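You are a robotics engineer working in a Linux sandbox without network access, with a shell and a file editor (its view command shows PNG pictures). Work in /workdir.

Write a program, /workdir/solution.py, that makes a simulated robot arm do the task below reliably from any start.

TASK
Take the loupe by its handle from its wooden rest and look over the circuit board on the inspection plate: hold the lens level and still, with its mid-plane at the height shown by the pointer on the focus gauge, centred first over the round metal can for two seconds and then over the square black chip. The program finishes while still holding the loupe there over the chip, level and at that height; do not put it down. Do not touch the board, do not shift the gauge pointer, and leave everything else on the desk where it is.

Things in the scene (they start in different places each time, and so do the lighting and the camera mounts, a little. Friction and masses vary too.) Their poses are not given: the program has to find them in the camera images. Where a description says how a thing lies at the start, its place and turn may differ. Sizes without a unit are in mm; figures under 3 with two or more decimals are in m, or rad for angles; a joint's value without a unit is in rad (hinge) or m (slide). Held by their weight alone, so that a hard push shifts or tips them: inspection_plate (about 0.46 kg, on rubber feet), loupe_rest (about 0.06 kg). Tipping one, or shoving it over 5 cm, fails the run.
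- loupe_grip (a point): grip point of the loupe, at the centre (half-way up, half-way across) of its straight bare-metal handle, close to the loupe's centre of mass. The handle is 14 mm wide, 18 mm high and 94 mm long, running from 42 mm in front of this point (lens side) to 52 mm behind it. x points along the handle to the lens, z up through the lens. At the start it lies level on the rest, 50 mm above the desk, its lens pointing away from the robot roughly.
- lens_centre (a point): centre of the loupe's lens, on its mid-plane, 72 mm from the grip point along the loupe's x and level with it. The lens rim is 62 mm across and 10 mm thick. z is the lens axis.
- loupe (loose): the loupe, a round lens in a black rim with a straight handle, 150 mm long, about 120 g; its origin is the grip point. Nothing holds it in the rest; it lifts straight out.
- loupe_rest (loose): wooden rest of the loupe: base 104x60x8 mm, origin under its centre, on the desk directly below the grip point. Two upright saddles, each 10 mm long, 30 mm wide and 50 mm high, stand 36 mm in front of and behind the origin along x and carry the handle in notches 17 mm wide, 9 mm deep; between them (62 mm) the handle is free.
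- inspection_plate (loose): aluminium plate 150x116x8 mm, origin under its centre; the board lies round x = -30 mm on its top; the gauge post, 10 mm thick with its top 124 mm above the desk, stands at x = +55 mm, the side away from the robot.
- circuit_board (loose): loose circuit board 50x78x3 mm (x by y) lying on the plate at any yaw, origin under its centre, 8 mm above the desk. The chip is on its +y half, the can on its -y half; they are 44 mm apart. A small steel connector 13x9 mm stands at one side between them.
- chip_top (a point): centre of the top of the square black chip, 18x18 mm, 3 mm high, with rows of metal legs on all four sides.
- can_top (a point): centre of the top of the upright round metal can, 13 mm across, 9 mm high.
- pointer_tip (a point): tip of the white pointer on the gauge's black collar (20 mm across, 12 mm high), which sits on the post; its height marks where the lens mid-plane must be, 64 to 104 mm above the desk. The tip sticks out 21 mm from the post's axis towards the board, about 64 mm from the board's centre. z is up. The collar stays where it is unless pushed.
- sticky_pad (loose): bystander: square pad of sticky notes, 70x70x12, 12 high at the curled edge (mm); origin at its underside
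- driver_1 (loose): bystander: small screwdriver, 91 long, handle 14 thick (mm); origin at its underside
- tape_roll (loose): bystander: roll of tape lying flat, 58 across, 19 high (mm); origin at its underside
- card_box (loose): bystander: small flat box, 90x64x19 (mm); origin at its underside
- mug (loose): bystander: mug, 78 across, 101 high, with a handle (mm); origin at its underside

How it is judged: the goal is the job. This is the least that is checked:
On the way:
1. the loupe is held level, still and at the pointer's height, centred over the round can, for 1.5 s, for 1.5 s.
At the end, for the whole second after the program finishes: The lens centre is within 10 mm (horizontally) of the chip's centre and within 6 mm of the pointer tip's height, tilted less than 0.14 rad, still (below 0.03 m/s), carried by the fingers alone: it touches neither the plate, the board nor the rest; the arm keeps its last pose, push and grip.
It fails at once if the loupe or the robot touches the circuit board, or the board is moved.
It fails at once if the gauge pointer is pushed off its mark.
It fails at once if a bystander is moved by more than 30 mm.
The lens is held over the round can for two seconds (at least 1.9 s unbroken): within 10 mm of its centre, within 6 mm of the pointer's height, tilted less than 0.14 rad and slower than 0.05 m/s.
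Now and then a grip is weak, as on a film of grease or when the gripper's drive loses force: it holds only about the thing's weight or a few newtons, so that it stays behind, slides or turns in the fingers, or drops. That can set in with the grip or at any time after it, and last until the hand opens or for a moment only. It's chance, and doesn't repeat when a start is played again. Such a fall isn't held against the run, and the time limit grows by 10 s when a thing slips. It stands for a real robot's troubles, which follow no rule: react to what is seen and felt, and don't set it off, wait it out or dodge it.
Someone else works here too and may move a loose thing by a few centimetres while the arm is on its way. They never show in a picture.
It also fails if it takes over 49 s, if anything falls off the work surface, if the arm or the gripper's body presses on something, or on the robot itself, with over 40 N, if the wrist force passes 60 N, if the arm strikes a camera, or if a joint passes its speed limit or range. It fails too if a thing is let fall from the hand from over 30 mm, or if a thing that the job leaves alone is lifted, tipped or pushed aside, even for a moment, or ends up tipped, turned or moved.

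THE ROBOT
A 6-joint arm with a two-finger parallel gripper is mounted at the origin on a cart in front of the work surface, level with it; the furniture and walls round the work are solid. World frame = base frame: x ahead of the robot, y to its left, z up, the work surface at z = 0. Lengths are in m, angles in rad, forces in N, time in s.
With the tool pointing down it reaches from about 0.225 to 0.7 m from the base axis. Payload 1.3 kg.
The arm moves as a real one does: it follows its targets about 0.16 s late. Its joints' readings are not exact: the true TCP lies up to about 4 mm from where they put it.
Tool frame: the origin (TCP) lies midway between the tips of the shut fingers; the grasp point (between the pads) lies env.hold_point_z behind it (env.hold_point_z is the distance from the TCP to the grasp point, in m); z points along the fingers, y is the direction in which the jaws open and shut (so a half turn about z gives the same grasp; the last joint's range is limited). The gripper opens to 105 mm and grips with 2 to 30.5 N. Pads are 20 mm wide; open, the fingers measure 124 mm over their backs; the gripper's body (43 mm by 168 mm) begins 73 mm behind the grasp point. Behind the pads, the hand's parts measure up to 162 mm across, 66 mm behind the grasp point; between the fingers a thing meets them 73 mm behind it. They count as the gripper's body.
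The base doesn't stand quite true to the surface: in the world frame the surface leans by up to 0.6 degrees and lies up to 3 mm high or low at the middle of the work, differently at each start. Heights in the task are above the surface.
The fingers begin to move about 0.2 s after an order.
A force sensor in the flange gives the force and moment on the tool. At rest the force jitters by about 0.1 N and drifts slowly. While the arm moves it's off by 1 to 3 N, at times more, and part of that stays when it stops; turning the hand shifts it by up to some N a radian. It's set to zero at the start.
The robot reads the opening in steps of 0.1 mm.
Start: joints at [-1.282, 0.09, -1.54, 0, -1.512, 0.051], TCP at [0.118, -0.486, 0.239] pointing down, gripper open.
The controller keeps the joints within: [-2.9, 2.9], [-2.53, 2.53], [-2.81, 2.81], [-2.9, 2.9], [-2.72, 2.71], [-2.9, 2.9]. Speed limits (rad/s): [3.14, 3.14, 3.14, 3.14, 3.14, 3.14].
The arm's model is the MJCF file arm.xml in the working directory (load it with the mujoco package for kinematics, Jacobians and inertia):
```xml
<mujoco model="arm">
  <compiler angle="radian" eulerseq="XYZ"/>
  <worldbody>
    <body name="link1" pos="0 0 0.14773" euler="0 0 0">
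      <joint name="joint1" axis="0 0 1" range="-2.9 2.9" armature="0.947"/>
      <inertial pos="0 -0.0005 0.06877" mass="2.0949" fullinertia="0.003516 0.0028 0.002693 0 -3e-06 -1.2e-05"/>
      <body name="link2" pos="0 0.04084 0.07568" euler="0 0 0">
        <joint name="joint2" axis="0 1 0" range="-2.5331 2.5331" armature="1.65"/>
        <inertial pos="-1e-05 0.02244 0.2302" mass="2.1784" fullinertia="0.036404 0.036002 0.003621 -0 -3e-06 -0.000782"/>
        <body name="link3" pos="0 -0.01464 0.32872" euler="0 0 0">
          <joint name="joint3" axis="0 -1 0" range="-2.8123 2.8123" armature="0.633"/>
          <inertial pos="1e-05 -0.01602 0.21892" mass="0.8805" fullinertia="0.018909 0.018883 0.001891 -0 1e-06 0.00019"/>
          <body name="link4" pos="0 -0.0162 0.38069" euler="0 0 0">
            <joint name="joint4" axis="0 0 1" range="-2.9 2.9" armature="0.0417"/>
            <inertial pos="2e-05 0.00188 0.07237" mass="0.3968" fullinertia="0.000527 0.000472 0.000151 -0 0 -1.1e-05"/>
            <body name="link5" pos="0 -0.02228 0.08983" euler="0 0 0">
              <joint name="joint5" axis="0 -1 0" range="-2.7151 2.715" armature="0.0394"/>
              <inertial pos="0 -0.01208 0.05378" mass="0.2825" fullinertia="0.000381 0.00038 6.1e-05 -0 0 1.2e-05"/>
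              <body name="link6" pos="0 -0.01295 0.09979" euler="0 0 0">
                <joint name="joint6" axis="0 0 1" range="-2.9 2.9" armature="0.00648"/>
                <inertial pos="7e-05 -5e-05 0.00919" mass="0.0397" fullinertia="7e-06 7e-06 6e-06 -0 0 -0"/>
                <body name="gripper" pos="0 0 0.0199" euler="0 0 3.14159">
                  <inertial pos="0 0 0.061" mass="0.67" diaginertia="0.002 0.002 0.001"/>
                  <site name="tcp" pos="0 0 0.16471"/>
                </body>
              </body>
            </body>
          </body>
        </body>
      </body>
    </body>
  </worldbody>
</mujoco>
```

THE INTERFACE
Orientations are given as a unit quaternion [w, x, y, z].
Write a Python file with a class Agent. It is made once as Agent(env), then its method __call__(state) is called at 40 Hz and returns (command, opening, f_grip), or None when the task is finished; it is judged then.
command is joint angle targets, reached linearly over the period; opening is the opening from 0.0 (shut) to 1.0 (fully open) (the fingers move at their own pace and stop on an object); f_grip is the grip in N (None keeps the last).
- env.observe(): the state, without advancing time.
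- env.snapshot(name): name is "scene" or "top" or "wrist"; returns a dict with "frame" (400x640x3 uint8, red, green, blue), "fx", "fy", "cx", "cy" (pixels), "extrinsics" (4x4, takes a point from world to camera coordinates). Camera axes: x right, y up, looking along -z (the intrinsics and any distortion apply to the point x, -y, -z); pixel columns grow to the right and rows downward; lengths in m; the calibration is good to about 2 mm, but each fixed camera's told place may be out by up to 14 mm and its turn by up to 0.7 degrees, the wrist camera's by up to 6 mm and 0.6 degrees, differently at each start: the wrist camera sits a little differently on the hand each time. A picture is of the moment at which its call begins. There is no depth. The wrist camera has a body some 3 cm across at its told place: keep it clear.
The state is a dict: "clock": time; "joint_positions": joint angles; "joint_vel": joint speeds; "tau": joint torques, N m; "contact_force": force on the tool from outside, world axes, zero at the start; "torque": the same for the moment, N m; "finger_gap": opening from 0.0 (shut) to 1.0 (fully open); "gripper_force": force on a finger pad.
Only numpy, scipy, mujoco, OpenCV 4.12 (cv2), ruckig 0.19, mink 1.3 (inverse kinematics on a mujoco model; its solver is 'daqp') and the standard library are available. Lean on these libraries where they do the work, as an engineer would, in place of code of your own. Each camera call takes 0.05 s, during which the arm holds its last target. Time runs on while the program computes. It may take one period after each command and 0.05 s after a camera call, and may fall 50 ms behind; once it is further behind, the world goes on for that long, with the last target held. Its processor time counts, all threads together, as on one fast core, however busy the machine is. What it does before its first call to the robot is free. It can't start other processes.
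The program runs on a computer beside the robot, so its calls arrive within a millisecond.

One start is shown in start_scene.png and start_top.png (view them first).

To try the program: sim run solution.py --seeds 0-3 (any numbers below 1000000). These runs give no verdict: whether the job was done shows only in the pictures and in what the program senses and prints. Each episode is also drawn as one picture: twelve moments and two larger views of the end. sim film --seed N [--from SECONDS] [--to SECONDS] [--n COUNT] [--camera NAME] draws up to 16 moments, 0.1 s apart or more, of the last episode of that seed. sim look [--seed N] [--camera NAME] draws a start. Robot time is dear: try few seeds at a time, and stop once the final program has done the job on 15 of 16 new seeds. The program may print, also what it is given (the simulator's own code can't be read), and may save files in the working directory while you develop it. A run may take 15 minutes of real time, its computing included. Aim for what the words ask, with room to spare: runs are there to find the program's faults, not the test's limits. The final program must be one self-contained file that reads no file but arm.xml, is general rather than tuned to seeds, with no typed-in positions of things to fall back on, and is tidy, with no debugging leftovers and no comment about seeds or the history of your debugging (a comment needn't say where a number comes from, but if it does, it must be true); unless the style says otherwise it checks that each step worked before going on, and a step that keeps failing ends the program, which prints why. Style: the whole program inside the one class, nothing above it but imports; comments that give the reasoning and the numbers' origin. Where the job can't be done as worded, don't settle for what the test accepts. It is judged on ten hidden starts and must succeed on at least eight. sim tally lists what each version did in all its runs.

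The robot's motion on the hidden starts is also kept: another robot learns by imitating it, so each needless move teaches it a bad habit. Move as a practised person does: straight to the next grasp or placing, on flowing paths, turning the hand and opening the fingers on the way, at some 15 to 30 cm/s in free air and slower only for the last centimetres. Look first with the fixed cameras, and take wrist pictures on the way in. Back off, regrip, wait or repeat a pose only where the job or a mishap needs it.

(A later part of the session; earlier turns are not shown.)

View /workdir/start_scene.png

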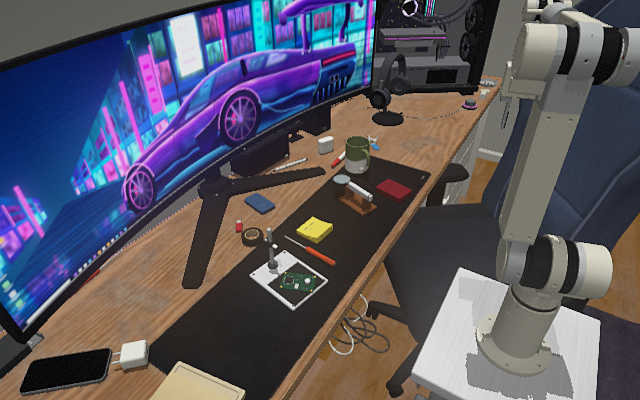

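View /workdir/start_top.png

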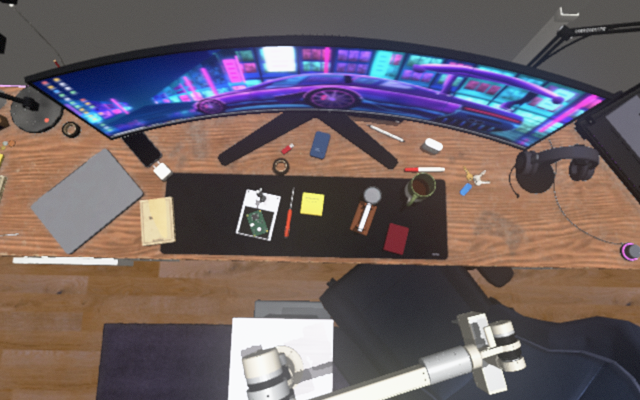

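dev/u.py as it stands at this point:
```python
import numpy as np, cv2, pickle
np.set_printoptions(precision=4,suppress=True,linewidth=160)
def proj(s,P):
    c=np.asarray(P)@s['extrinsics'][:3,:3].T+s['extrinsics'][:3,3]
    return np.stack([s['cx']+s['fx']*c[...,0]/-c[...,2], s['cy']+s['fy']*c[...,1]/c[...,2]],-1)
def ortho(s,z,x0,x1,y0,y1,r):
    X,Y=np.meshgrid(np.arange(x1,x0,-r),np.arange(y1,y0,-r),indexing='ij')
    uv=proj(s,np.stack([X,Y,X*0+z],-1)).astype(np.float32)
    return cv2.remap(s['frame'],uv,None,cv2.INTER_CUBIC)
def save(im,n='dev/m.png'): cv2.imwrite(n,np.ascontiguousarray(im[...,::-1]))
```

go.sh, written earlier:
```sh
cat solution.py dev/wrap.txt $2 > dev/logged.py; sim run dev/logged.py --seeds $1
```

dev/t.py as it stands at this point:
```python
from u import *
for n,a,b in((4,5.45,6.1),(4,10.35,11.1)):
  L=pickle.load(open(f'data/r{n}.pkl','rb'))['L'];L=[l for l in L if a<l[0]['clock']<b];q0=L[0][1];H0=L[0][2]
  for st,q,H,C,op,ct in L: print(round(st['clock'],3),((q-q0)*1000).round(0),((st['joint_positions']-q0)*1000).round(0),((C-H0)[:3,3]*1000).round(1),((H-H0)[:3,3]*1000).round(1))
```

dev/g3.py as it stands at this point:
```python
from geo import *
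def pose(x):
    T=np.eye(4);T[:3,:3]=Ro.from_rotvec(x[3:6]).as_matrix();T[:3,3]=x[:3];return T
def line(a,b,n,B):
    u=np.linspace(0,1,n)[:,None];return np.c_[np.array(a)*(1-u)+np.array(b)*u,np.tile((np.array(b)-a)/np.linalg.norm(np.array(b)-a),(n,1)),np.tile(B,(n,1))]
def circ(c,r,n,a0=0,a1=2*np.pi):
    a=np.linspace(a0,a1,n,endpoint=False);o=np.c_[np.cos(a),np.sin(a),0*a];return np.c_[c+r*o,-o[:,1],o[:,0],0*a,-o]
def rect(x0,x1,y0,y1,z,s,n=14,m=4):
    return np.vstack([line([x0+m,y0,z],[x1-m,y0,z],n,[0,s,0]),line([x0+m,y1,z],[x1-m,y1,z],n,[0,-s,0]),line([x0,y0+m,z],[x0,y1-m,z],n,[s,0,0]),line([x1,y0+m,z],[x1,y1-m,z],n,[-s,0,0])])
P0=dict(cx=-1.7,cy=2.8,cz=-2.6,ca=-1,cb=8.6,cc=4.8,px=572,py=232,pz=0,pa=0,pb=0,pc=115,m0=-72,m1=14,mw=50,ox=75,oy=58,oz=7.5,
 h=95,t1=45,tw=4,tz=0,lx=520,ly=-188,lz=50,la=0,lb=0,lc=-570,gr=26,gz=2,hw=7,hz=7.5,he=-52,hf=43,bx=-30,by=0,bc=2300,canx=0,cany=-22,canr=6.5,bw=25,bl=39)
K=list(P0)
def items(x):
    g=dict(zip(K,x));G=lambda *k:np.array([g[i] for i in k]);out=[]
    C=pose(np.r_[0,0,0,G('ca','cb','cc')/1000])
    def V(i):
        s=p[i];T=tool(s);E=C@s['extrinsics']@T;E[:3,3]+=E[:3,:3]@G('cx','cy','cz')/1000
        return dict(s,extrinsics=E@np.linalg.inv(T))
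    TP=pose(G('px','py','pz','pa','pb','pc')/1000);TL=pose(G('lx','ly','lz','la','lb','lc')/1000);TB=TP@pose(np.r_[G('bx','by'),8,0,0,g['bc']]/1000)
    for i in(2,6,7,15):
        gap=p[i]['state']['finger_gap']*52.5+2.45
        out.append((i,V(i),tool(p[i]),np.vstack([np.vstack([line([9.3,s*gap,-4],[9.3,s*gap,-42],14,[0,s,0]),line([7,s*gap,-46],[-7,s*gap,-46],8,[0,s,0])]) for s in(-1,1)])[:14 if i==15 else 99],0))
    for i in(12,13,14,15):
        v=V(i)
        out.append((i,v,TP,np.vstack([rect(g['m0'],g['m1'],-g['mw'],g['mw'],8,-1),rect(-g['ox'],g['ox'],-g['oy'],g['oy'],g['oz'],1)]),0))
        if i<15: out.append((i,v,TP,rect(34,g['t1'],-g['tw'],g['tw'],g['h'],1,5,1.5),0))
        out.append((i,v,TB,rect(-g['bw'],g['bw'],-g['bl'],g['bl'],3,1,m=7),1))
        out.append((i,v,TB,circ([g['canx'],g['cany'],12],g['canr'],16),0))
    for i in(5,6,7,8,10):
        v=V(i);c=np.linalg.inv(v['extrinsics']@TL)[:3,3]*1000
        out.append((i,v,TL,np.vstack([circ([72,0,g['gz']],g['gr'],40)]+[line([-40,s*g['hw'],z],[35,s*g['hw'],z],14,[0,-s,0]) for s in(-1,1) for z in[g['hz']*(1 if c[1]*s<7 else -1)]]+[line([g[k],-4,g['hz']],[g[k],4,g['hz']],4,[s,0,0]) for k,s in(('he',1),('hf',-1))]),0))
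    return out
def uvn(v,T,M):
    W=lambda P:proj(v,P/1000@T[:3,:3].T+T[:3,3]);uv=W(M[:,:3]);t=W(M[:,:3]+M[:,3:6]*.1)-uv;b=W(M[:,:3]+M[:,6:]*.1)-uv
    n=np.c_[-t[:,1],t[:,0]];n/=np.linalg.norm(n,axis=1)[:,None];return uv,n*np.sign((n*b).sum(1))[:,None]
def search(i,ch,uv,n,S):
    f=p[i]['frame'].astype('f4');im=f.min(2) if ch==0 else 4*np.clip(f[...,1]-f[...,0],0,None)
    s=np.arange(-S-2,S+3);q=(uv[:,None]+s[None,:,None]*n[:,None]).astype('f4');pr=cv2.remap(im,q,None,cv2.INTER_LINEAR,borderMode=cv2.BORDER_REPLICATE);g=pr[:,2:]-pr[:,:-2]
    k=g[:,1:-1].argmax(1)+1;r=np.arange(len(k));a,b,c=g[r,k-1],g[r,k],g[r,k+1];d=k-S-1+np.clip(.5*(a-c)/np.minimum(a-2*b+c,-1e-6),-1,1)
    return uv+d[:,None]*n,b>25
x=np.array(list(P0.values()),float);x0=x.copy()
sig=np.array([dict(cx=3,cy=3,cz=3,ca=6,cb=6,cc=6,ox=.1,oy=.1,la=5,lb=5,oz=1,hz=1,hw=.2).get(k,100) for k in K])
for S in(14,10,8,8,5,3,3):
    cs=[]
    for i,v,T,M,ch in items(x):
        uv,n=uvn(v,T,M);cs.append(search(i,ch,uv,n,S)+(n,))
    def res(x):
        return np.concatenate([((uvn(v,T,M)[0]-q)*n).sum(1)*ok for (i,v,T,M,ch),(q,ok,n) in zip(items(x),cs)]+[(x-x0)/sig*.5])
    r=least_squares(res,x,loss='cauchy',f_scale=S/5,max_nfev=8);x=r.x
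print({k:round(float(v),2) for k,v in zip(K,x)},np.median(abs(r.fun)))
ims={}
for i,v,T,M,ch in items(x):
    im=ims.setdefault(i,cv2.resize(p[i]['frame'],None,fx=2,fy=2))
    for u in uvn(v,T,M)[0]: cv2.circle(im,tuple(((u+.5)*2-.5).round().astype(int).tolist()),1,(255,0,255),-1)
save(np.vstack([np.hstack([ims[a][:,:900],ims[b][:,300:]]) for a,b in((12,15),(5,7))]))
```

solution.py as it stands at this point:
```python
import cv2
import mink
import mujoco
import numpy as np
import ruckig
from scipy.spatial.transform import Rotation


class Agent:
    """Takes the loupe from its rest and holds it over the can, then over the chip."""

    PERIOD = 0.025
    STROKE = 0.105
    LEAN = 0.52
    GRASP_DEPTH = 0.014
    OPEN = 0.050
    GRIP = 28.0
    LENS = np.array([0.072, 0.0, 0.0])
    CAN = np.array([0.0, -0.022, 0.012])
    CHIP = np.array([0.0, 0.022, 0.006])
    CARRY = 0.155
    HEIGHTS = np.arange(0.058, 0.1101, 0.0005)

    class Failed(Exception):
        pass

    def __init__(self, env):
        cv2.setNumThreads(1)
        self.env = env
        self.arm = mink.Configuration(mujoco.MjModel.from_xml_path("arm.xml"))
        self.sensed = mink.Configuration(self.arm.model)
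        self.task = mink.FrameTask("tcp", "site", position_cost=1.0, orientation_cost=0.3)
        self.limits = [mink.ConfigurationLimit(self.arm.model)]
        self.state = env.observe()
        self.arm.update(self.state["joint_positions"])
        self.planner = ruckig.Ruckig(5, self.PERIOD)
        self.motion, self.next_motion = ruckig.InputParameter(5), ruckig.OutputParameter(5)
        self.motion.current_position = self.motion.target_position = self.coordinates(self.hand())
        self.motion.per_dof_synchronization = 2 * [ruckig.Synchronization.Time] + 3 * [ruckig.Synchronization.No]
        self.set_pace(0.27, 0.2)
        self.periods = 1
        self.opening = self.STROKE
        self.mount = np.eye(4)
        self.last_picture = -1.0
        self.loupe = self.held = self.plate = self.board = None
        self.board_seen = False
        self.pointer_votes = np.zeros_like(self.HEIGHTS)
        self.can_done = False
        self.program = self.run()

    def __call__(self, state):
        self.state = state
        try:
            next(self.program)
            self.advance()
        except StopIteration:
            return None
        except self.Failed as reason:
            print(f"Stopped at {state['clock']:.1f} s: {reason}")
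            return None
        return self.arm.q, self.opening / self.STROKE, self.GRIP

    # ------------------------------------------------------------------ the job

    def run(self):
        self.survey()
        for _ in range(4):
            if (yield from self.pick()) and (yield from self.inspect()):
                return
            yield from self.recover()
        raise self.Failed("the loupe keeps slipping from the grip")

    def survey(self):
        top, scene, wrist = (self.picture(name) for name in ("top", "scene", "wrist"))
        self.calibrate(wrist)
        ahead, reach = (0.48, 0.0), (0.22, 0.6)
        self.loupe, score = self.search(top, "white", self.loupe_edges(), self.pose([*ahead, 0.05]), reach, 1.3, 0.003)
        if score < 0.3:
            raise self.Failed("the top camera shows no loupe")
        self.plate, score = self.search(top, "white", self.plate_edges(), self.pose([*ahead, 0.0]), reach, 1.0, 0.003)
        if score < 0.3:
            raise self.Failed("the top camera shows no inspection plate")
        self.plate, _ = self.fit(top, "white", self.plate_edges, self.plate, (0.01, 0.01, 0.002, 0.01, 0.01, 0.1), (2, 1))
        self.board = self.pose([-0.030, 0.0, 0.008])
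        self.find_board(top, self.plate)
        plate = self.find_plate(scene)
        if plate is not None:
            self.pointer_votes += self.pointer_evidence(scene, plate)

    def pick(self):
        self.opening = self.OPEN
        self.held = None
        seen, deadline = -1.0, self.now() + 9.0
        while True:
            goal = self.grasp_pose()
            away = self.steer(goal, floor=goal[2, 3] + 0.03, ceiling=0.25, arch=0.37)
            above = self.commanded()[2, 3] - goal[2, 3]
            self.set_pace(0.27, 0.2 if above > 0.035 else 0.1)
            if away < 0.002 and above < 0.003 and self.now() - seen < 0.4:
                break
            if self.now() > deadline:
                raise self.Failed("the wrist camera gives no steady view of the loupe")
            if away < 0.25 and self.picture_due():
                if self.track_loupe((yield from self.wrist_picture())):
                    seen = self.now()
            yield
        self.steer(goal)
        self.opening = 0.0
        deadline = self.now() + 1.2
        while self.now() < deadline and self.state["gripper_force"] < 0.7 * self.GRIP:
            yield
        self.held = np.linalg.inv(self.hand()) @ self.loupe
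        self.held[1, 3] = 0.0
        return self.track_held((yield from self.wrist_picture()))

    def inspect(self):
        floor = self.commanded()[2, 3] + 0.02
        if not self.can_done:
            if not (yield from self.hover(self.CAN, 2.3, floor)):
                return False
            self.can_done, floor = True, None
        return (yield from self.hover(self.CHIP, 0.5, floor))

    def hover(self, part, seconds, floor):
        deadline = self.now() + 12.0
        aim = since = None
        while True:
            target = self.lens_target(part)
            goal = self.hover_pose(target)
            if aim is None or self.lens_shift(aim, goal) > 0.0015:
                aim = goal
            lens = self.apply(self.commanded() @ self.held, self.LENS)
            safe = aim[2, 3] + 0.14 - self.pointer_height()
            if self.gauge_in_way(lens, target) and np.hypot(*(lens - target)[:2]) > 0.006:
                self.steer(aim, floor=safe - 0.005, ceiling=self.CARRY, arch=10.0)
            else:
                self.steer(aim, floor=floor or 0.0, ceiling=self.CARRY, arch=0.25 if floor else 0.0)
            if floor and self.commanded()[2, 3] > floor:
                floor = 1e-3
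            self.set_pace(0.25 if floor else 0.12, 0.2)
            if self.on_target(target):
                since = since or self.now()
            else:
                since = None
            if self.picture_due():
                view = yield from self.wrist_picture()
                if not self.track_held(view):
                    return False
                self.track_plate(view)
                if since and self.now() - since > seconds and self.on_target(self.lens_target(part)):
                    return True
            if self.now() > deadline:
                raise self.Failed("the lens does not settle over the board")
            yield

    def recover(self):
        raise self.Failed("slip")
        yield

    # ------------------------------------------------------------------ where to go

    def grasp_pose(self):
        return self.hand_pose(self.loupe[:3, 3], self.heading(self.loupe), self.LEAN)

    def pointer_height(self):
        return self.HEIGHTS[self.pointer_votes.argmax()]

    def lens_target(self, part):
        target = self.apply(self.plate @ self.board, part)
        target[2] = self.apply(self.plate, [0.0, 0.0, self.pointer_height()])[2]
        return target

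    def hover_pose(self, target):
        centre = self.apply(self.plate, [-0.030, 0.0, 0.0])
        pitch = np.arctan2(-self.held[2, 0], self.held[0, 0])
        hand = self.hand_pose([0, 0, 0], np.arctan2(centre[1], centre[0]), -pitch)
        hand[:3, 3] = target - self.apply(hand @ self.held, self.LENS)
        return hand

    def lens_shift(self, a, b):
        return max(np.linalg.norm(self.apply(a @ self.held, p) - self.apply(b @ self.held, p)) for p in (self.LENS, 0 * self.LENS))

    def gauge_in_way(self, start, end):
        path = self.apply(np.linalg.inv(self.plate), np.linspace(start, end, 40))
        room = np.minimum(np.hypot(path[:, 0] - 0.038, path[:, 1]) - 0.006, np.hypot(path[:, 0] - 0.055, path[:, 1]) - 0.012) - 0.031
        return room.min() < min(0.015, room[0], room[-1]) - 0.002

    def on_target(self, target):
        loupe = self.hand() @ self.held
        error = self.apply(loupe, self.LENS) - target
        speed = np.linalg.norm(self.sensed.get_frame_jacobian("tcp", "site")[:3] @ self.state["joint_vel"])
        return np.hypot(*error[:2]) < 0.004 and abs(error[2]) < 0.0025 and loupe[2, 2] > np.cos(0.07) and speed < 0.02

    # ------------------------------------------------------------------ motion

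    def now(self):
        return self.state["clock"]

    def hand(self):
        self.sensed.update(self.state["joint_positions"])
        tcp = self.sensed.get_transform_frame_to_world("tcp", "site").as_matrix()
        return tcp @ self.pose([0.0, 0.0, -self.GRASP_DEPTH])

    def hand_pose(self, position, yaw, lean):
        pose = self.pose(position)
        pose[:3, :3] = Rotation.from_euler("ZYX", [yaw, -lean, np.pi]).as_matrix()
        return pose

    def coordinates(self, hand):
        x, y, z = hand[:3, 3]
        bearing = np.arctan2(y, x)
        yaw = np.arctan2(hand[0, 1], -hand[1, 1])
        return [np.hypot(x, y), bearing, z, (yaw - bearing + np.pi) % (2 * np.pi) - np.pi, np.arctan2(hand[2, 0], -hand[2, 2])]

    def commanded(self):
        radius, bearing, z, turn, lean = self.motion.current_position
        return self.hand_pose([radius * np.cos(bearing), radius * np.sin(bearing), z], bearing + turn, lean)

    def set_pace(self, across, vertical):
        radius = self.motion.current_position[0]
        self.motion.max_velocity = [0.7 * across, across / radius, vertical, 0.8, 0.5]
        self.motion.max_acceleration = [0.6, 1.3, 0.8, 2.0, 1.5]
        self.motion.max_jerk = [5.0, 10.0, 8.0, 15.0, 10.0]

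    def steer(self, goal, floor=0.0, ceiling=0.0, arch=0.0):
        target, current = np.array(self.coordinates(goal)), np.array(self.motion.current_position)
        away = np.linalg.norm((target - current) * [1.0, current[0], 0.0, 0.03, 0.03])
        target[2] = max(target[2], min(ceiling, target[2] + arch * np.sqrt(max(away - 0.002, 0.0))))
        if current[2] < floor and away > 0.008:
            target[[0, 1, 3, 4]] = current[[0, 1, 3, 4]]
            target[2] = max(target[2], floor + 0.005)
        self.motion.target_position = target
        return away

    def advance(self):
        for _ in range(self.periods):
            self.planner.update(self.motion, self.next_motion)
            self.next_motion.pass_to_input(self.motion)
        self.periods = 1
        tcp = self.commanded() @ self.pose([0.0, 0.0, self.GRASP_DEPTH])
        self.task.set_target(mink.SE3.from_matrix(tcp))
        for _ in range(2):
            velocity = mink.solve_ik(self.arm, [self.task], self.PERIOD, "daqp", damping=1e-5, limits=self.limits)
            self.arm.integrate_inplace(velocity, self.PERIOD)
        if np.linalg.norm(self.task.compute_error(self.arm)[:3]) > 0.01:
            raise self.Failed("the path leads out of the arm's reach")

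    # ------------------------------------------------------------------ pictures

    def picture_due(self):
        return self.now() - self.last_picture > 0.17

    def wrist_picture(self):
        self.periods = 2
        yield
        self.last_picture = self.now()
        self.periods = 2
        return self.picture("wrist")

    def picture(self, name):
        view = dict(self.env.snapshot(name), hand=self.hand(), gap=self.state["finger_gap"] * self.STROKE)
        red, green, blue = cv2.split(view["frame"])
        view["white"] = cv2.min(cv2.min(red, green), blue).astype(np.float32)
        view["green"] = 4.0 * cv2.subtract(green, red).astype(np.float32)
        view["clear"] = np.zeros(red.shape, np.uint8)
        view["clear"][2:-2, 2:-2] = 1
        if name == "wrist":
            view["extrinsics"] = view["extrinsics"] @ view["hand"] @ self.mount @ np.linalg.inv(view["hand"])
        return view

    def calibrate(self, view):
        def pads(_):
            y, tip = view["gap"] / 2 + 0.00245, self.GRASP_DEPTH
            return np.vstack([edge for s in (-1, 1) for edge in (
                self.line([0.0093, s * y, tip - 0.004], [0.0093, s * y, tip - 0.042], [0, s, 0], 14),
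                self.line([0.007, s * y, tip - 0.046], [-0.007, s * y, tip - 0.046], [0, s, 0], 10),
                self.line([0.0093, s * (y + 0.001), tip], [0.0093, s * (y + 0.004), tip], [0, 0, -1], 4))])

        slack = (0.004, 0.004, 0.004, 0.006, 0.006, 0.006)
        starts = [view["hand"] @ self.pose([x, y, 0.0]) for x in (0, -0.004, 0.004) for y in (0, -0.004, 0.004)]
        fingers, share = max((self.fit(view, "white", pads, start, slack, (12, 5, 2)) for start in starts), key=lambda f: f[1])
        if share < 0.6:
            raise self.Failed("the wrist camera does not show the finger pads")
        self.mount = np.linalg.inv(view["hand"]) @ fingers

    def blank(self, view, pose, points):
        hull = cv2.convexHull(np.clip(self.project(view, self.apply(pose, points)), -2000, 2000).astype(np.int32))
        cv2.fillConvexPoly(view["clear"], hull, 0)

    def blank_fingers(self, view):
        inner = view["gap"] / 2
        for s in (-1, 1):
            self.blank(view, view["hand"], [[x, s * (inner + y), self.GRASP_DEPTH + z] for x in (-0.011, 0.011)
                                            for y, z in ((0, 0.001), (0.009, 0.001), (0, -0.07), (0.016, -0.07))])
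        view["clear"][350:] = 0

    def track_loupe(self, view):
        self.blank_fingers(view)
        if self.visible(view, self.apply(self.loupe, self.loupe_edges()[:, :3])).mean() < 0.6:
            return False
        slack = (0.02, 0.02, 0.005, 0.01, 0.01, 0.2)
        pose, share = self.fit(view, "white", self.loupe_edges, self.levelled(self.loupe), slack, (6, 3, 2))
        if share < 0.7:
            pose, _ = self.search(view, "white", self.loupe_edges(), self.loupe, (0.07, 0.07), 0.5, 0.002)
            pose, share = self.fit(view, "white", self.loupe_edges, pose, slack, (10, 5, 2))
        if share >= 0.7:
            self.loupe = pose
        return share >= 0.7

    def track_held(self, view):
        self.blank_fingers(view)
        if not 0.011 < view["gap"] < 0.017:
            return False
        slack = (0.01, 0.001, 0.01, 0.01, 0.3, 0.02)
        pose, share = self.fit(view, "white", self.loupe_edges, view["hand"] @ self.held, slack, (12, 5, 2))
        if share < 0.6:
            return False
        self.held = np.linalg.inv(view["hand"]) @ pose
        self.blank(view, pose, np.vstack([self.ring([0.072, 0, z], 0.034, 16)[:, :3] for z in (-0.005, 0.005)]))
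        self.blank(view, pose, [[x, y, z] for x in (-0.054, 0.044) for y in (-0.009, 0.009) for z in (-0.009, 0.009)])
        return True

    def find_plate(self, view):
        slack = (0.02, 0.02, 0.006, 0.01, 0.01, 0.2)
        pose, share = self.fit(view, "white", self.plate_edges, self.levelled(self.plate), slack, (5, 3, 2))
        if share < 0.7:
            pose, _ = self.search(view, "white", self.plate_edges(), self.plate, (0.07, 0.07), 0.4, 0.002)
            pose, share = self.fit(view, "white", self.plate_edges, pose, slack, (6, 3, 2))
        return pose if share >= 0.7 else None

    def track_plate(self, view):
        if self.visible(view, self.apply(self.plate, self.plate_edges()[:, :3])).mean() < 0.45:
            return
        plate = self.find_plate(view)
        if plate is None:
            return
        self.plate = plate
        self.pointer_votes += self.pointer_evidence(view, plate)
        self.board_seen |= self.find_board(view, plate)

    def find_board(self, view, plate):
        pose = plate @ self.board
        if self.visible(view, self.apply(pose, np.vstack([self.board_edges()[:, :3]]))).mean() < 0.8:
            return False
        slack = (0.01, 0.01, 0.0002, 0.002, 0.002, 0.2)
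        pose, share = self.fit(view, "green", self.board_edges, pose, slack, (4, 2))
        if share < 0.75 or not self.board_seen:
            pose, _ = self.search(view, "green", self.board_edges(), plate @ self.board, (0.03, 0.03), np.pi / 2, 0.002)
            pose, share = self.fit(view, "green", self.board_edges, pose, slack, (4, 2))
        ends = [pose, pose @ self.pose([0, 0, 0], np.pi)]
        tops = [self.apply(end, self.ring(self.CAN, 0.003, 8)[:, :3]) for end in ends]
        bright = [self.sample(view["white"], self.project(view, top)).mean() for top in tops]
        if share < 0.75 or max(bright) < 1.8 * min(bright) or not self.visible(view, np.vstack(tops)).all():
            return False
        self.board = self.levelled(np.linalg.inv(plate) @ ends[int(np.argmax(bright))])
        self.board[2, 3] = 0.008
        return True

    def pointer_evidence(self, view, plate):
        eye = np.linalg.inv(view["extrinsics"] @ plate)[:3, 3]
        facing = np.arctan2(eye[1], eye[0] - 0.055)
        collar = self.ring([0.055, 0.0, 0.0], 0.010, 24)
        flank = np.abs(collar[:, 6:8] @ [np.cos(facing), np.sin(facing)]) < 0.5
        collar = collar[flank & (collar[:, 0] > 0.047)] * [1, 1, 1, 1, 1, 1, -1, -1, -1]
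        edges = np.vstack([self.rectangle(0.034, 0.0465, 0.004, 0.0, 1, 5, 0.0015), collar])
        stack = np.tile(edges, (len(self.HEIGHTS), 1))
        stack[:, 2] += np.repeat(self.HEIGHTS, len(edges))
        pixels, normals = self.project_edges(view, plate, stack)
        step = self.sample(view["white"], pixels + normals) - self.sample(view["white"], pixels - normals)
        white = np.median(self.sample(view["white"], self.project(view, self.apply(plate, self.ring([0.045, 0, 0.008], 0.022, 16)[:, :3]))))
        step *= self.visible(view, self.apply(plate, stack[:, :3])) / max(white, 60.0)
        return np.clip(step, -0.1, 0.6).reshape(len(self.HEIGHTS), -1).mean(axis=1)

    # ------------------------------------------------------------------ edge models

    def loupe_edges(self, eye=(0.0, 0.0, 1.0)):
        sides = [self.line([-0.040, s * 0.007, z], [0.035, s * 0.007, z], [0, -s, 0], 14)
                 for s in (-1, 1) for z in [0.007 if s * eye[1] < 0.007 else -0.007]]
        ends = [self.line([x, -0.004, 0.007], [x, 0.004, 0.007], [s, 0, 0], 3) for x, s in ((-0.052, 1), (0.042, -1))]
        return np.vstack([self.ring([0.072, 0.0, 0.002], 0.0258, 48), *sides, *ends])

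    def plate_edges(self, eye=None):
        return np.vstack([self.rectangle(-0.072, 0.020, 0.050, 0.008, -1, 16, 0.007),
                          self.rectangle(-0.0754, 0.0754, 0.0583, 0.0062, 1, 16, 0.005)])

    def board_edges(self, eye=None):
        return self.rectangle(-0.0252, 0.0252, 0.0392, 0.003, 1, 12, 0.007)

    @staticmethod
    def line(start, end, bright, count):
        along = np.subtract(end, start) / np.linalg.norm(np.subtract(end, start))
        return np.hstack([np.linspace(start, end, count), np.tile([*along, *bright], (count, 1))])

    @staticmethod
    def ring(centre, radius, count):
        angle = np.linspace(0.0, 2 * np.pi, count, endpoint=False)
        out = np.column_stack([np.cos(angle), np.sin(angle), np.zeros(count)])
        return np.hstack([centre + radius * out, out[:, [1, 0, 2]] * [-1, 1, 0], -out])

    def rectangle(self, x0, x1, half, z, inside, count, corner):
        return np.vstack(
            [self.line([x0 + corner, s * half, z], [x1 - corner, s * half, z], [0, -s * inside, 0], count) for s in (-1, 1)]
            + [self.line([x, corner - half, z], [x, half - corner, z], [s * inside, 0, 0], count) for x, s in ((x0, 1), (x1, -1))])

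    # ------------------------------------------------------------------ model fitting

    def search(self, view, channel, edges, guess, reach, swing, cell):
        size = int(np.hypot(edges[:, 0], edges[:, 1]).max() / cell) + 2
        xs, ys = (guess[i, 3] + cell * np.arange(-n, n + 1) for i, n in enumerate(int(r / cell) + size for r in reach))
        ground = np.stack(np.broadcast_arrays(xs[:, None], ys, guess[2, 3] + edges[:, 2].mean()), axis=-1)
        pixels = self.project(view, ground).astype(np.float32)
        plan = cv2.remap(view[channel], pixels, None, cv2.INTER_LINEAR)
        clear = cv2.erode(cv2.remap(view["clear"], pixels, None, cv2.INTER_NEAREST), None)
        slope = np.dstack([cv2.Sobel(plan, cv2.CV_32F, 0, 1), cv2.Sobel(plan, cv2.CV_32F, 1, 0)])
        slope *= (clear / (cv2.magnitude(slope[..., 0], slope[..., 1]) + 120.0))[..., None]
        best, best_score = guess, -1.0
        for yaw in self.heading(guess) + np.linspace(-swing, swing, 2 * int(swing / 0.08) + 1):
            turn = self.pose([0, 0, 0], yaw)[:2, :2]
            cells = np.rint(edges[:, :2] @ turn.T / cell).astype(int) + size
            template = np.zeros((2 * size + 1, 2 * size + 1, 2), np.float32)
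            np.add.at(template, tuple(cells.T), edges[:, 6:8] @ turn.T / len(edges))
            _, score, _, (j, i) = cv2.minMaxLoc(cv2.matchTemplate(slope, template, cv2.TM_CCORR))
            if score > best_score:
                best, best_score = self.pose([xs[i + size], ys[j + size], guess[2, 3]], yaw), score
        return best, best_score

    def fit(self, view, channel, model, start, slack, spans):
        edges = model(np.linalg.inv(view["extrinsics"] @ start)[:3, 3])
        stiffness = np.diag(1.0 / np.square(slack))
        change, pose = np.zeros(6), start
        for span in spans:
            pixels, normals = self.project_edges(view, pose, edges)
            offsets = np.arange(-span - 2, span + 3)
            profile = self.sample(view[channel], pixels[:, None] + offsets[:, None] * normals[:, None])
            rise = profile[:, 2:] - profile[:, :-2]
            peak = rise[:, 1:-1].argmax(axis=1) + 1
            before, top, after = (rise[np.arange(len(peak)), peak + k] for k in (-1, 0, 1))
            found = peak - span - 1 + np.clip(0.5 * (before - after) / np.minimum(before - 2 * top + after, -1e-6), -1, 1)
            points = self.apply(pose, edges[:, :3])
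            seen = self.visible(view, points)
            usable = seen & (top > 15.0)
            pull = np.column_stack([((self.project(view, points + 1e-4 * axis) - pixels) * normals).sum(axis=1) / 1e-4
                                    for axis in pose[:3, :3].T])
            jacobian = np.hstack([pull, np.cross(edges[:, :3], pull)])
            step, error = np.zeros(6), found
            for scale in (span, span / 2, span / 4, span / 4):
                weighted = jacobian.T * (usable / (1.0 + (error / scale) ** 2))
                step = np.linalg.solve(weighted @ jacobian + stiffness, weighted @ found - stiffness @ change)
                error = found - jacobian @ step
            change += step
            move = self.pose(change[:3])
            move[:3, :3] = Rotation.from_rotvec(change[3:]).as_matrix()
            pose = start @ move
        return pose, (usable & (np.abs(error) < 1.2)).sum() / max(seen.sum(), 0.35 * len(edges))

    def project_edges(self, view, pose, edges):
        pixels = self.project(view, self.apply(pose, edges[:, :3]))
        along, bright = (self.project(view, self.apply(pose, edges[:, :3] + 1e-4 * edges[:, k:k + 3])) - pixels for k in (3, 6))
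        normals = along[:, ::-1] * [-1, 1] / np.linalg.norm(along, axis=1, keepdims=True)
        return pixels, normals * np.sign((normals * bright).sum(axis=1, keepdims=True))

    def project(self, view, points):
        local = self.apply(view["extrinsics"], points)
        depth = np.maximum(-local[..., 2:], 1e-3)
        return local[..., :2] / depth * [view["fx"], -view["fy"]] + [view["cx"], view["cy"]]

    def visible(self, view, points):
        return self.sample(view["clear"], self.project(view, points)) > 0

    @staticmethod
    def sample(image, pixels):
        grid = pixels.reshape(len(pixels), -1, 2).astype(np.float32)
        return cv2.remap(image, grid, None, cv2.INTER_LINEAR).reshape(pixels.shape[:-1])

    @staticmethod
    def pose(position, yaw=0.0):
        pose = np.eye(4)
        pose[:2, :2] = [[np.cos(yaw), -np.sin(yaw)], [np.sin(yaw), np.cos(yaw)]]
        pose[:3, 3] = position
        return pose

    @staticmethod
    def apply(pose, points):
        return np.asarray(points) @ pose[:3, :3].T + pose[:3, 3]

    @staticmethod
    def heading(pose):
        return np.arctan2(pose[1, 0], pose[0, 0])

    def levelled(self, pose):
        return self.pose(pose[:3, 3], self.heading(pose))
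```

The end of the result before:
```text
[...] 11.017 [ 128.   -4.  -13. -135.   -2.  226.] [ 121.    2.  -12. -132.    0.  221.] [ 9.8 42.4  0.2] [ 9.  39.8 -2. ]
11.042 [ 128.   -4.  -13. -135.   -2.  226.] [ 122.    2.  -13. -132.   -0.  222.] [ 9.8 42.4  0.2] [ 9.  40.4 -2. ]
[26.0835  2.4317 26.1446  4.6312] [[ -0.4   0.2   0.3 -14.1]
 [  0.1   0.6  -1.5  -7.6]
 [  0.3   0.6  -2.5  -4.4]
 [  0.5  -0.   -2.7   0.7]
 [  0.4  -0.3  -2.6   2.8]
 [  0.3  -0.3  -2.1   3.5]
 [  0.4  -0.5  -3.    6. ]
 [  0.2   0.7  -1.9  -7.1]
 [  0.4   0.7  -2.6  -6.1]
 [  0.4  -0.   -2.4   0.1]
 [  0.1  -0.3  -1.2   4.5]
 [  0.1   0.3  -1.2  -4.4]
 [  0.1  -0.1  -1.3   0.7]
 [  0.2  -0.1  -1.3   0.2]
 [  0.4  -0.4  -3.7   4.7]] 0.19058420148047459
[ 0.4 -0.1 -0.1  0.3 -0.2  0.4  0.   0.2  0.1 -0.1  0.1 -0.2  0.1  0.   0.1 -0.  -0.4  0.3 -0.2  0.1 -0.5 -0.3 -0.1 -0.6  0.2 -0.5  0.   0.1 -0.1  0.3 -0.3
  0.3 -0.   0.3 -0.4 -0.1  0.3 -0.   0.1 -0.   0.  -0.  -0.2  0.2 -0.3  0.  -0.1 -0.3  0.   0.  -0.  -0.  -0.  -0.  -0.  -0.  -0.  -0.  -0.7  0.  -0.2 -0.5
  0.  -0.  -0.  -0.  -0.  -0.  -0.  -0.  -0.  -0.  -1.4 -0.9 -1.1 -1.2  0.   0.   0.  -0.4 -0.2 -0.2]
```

```bash
cd /workdir; cat > dev/t.py <<'E'
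from u import *
from scipy.optimize import least_squares
from scipy.signal import lfilter
for n in(3,4):
  L=pickle.load(open(f'data/r{n}.pkl','rb'))['L'][1:];t=np.array([l[0]['clock'] for l in L]);c=np.array([l[1] for l in L]);q=np.array([l[0]['joint_positions'] for l in L])
  tt=np.arange(t[0],t[-1],.005)
  # target of tick i is reached one period later, then held
  tk=np.c_[t,t+.025].ravel()+np.tile([1e-6,0],len(t))
  for j in range(6):
    cc=np.interp(tt,tk,np.c_[np.r_[c[0,j],c[:-1,j]],c[:,j]].ravel());v=np.gradient(q[:,j],t)
    def f(x):
        y=cc-cc[0]
        for _ in range(2): a=.005/(x[1]+.005);y=lfilter([a],[1,a-1],y)
        return np.interp(t-x[0],tt,y)+cc[0]-x[2]*np.tanh(v/.02)-q[:,j]
    r=least_squares(f,[.05,.05,0]);print(n,j,r.x,r.x[0]+2*r.x[1],r.fun.std())
E
python dev/t.py
python - <<'E'
s=open('dev/g3.py').read()
s=s.replace("gr=26,gz=2,","gr=26,gz=2,lr=26.1,lz2=4.6,").replace("circ([72,0,g['gz']],g['gr'],40)]","glass(g,c)]")
s=s.replace("K=list(P0)","""K=list(P0)
def glass(g,eye):
    A=circ([72,0,g['gz']],g['gr'],48);B=circ([72,0,g['lz2']],g['lr'],48);ray=eye-A[:,:3];sl=-(ray[:,:2]*A[:,6:8]).sum(1)/ray[:,2]
    return np.where((sl*(g['lz2']-g['gz'])>g['lr']-g['gr'])[:,None],B,A)""").replace("(5,6,7,8,10)","(5,6,7,8,9,10)")
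open('dev/g3.py','w').write(s)
E
python dev/g3.py; sim tally
```

```text
3 0 [0.0242 0.0658 0.0039] 0.15583449024120258 0.002856219704297172
3 1 [0.062  0.0468 0.0054] 0.15559634263028319 0.00282071568362608
3 2 [0.039  0.0553 0.0028] 0.14955310635644667 0.0019988160526922603
3 3 [0.0412 0.0605 0.0006] 0.16221558592135815 0.000891117651403314
3 4 [0.0275 0.0628 0.0022] 0.1530128216986497 0.0016850469571089903
3 5 [0.0405 0.0603 0.0002] 0.1611118245141686 0.0016578628056934863
4 0 [0.0389 0.0571 0.0029] 0.15308403430341866 0.0024604682860244944
4 1 [0.0622 0.0503 0.0038] 0.16277236160109762 0.0021092832359926117
4 2 [0.0464 0.0489 0.0039] 0.14419638737602022 0.0015712043316349603
4 3 [0.041  0.0601 0.0006] 0.1612181103703737 0.00128486516681737
4 4 [0.0386 0.0574 0.0019] 0.15331721697259595 0.0016305465273907809
4 5 [0.0396 0.0607 0.    ] 0.1609504692869651 0.0024475055341925582
{'cx': -1.14, 'cy': 3.62, 'cz': -2.75, 'ca': -1.91, 'cb': 11.49, 'cc': -7.15, 'px': 566.17, 'py': 233.02, 'pz': 5.54, 'pa': 7.9, 'pb': -2.78, 'pc': 139.31, 'm0': -71.8, 'm1': 20.04, 'mw': 49.89, 'ox': 75.48, 'oy': 58.29, 'oz': 6.22, 'h': 87.44, 't1': 46.52, 'tw': 4.16, 'tz': 0.0, 'lx': 515.08, 'ly': -188.07, 'lz': 54.47, 'la': 3.91, 'lb': -1.3, 'lc': -552.78, 'gr': 25.96, 'gz': 1.05, 'lr': 26.09, 'lz2': 3.37, 'hw': 7.1, 'hz': 6.77, 'he': -52.14, 'hf': 42.04, 'bx': -33.8, 'by': 2.68, 'bc': 2283.45, 'canx': 0.01, 'cany': -22.13, 'canr': 6.54, 'bw': 25.23, 'bl': 39.33} 0.15709776945813264
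version 1, dev/probe0.py: 2 runs, on seeds 0-1; peak wrist force 0 N, highest fall 0 mm, largest shift of a thing to be left alone 0 mm
version 2, dev/probe1.py: 1 runs, on seeds 0; peak wrist force 1 N, highest fall 0 mm, largest shift of a thing to be left alone 0 mm
version 3, dev/logged.py: 2 runs, on seeds 0-1; peak wrist force 4 N, highest fall 0 mm, largest shift of a thing to be left alone 0 mm
The program as it stands hasn't run.
```

```bash
cd /workdir; python - <<'E'
s=open('solution.py').read()
def rep(a,b):
    global s
    assert s.count(a)==1,a
    s=s.replace(a,b)
def body(name,new):
    global s
    i=s.index('    def '+name+'(');j=min(x for x in (s.find('\n    def ',i+5),s.find('\n    # ---',i),s.find('\n    @static',i)) if x>0)
    s=s[:i]+new.strip('\n')+'\n'+s[j:]
body('loupe_edges','''
    def loupe_edges(self, eye=(0.0, 0.0, 1.0)):
        glass, lip = self.ring([0.072, 0.0, 0.0013], 0.026, 48), self.ring([0.072, 0.0, 0.0037], 0.0261, 48)
        near = ((eye - glass[:, :3]) * glass[:, 6:]).sum(axis=1, keepdims=True) < 0.0
        sides = [self.line([-0.040, s * 0.007, z], [0.035, s * 0.007, z], [0, -s, 0], 14)
                 for s in (-1, 1) for z in [0.007 if s * eye[1] < 0.007 else -0.007]]
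        ends = [self.line([x, -0.004, 0.007], [x, 0.004, 0.007], [s, 0, 0], 3) for x, s in ((-0.052, 1), (0.042, -1))]
        return np.vstack([np.where(near, lip, glass), *sides, *ends])
''')
body('set_pace','')
rep("        self.set_pace(0.27, 0.2)\n","        self.motion.max_jerk = [5.0, 10.0, 8.0, 15.0, 10.0]\n")
body('steer','''
    def steer(self, goal, speed, climb, floor=0.0, ceiling=0.0, arch=0.0):
        target, current = np.array(self.coordinates(goal)), np.array(self.motion.current_position)
        metres = np.array([1.0, current[0], 0.0, 0.03, 0.03])
        away = np.linalg.norm((target - current) * metres)
        target[2] = max(target[2], min(ceiling, target[2] + arch * np.sqrt(max(away - 0.002, 0.0))))
        if current[2] < floor and away > 0.008:
            target[[0, 1, 3, 4]] = current[[0, 1, 3, 4]]
            target[2] = max(target[2], floor + 0.005)
        pace = np.linalg.norm(self.motion.current_velocity * metres)
        brake = np.clip(0.6 * pace**2 / max(away, 1e-3), 0.45, 1.0)
        self.motion.target_position = target
        self.motion.max_velocity = [0.7 * speed, speed / current[0], climb, 0.8, 0.5]
        self.motion.max_acceleration = [brake, brake / current[0], 0.8, 2.0, 1.5]
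        return away
''')
body('run','''
    def run(self):
        self.survey()
        for _ in range(4):
            if (yield from self.pick()) and (yield from self.lift()) and (yield from self.inspect()):
                return
            yield from self.recover()
        raise self.Failed("the loupe keeps slipping from the grip")
''')
body('pick','''
    def pick(self):
        self.opening = self.OPEN
        self.held = None
        seen, deadline = -1.0, self.now() + 9.0
        while True:
            goal = self.grasp_pose()
            above = self.commanded()[2, 3] - goal[2, 3]
            away = self.steer(goal, 0.27, 0.2 if above > 0.035 else 0.1, floor=goal[2, 3] + 0.03, ceiling=0.25, arch=0.37)
            if away < 0.002 and above < 0.003 and self.now() - seen < 0.4:
                break
            if self.now() > deadline:
                raise self.Failed("the wrist camera gives no steady view of the loupe")
            if away < 0.25 and self.picture_due():
                if self.track_loupe((yield from self.wrist_picture())):
                    seen = self.now()
            yield
        self.opening = 0.0
        deadline = self.now() + 1.0
        while self.now() < deadline and self.state["gripper_force"] < 0.7 * self.GRIP:
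            yield
        self.held = np.linalg.inv(self.hand()) @ self.loupe
        self.held[1, 3] = 0.0
        self.as_gripped = self.held
        return self.track_held((yield from self.wrist_picture()))

    def lift(self):
        start = self.commanded()
        goal = start.copy()
        goal[2, 3] = self.CARRY
        clear = max(self.loupe[2, 3] + 0.011, 0.06)
        while True:
            self.steer(goal, 0.1, 0.06 if self.commanded()[2, 3] < start[2, 3] + 0.009 else 0.18)
            if self.hand()[2, 3] > start[2, 3] + 0.004 and self.picture_due():
                view = yield from self.wrist_picture()
                if not self.track_held(view):
                    return False
                if self.apply(view["hand"] @ self.held, [[-0.036, 0, 0], [0.036, 0, 0]])[:, 2].min() > clear:
                    return True
            yield
''')
body('inspect','''
    def inspect(self):
        if not self.can_done:
            if not (yield from self.hover(self.CAN, 2.3)):
                return False
            self.can_done = True
        return (yield from self.hover(self.CHIP, 0.4))
''')
body('hover','''
    def hover(self, part, seconds):
        deadline = self.now() + 12.0
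        aim = since = None
        from_afar = np.linalg.norm(self.apply(self.hand() @ self.held, self.LENS) - self.lens_target(part)) > 0.06
        speed, arch = (0.25, 0.25) if from_afar else (0.12, 0.0)
        while True:
            target = self.lens_target(part)
            goal = self.hover_pose(target)
            if aim is None or self.lens_shift(aim, goal) > 0.0015:
                aim = goal
            lens = self.apply(self.commanded() @ self.held, self.LENS)
            if self.gauge_in_way(lens, target):
                over_post = aim[2, 3] + 0.135 - self.pointer_height()
                self.steer(aim, speed, 0.2, floor=over_post, ceiling=self.CARRY, arch=np.inf)
            else:
                self.steer(aim, speed, 0.2, ceiling=self.CARRY, arch=arch)
            since = (since or self.now()) if self.on_target(target) else None
            if self.picture_due():
                view = yield from self.wrist_picture()
                if not self.track_held(view):
                    return False
                self.track_plate(view)
                if since and self.now() - since > seconds and self.on_target(self.lens_target(part)):
                    return True
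            if self.now() > deadline:
                raise self.Failed("the lens does not settle over the board")
            yield
''')
rep("arch=np.inf","arch=10.0")
body('recover','''
    def recover(self):
        self.steer(self.commanded(), 0.25, 0.2)
        for _ in range(60):
            if self.picture_due():
                self.track_held((yield from self.wrist_picture()))
            yield
        raise self.Failed("slip")
''')
rep(".mean() < 0.6:\n            return False\n        slack = (0.02, 0.02, 0.005",".mean() < 0.5:\n            return False\n        slack = (0.02, 0.02, 0.005")
rep("""        self.pointer_votes += self.pointer_evidence(view, plate)
        self.board_seen""","""        eye = np.linalg.inv(view["extrinsics"] @ plate)[:3, 3]
        if np.linalg.norm(eye - self.last_vote) > 0.01:
            self.pointer_votes += self.pointer_evidence(view, plate)
            self.last_vote = eye
        self.board_seen""")
rep("        self.can_done = False\n","        self.last_vote = np.zeros(3)\n        self.can_done = False\n")
open('solution.py','w').write(s)
E
sed -i 's/\[(float(a),float(b)) for/[(round(float(a),1),round(float(b),2)) for/' dev/wrap.txt
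sh dev/go.sh 2-7
```

```text
seed 2: ran (12.78 s, 0.48 s of it while the program computed)
  peaks (forces smoothed over 0.04 s; joint_speed as a share of its limit): {'wrist_N': 2.34, 'joint_speed': 0.33}
  printed:
    log 8 can True h 93.0 [(92.5, 0.47), (92.5, 0.27), (96.5, 0.17), (93.0, 0.29), (93.0, 0.31), (93.0, 0.36)] board True searches [0.0, 0.0, 6.13, 6.13]
    held first/last [-0.4, 0.2, 0.9] -0.512 13.8 28.0 | [-0.5, 0.2, 1.4] -0.51 13.8 28.0 err [-0.5  0.2 -0.5]
seed 3: ran (13.87 s, 0.47 s of it while the program computed)
  peaks (forces smoothed over 0.04 s; joint_speed as a share of its limit): {'wrist_N': 3.03, 'joint_speed': 0.44}
  printed:
    log 5 can True h 91.5 [(90.0, 0.52), (92.0, 0.24), (92.0, 0.24), (91.5, 0.15)] board True searches [0.0, 3.94, 7.37, 7.57]
    held first/last [-0.7, 0.1, 1.7] -0.506 13.8 28.0 | [-0.9, 0.2, 2.5] -0.5 13.8 28.0 err [-0.1  0.2 -1.2]
seed 4: ran (12.7 s, 0.42 s of it while the program computed)
  peaks (forces smoothed over 0.04 s; joint_speed as a share of its limit): {'wrist_N': 1.96, 'joint_speed': 0.19}
  printed:
    log 7 can True h 103.0 [(103.0, 0.47), (103.5, 0.36), (103.5, 0.13), (103.0, 0.2), (103.0, 0.32), (103.0, 0.31)] board True searches [0.0, 2.25, 6.25, 6.25]
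    held first/last [0.3, 0.1, 0.1] -0.515 13.8 28.0 | [0.2, 0.1, 0.5] -0.513 13.8 28.0 err [-0.5  0.1 -0.2]
seed 5: ran (12.34 s, 0.39 s of it while the program computed)
  peaks (forces smoothed over 0.04 s; joint_speed as a share of its limit): {'wrist_N': 3.87, 'joint_speed': 0.29}
  printed:
    log 6 can True h 85.5 [(85.0, 0.42), (85.5, 0.37), (86.0, 0.46)] board True searches [0.0, 5.89]
    held first/last [-1.1, 0.2, 1.2] -0.515 13.8 28.0 | [-1.3, 0.2, 1.7] -0.511 13.8 28.0 err [ 0.3 -0.3  0.4]
seed 6: ran (13.6 s, 0.4 s of it while the program computed)
  peaks (forces smoothed over 0.04 s; joint_speed as a share of its limit): {'wrist_N': 1.64, 'joint_speed': 0.51}
  printed:
    log 9 can True h 92.5 [(93.0, 0.52), (92.5, 0.31), (93.5, 0.5), (92.5, 0.33), (92.5, 0.21), (92.5, 0.27)] board True searches [0.0, 6.95]
    held first/last [0.4, 0.1, -0.8] -0.523 13.8 28.0 | [0.4, 2.4, -0.6] -0.522 13.8 28.0 err [ 0.2 -0.5  1.1]
seed 7: ran (14.02 s, 0.42 s of it while the program computed)
  peaks (forces smoothed over 0.04 s; joint_speed as a share of its limit): {'wrist_N': 2.23, 'joint_speed': 0.37}
  printed:
    log 10 can True h 98.5 [(97.5, 0.49), (99.0, 0.35), (99.5, 0.24), (97.5, 0.14)] board True searches [0.0, 7.78]
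    held first/last [-0.3, 0.4, 1.0] -0.506 13.8 28.0 | [-0.3, 1.4, 1.0] -0.506 13.8 28.0 err [-0.3  0.1 -0.3]
seed 2 drawn, picture: /workdir/pics/film_11_2.png
seed 3 drawn, picture: /workdir/pics/film_11_3.png
seed 4 drawn, picture: /workdir/pics/film_11_4.png
seed 5 drawn, picture: /workdir/pics/film_11_5.png
seed 6 drawn, picture: /workdir/pics/film_11_6.png
seed 7 drawn, picture: /workdir/pics/film_11_7.png
6 run
```

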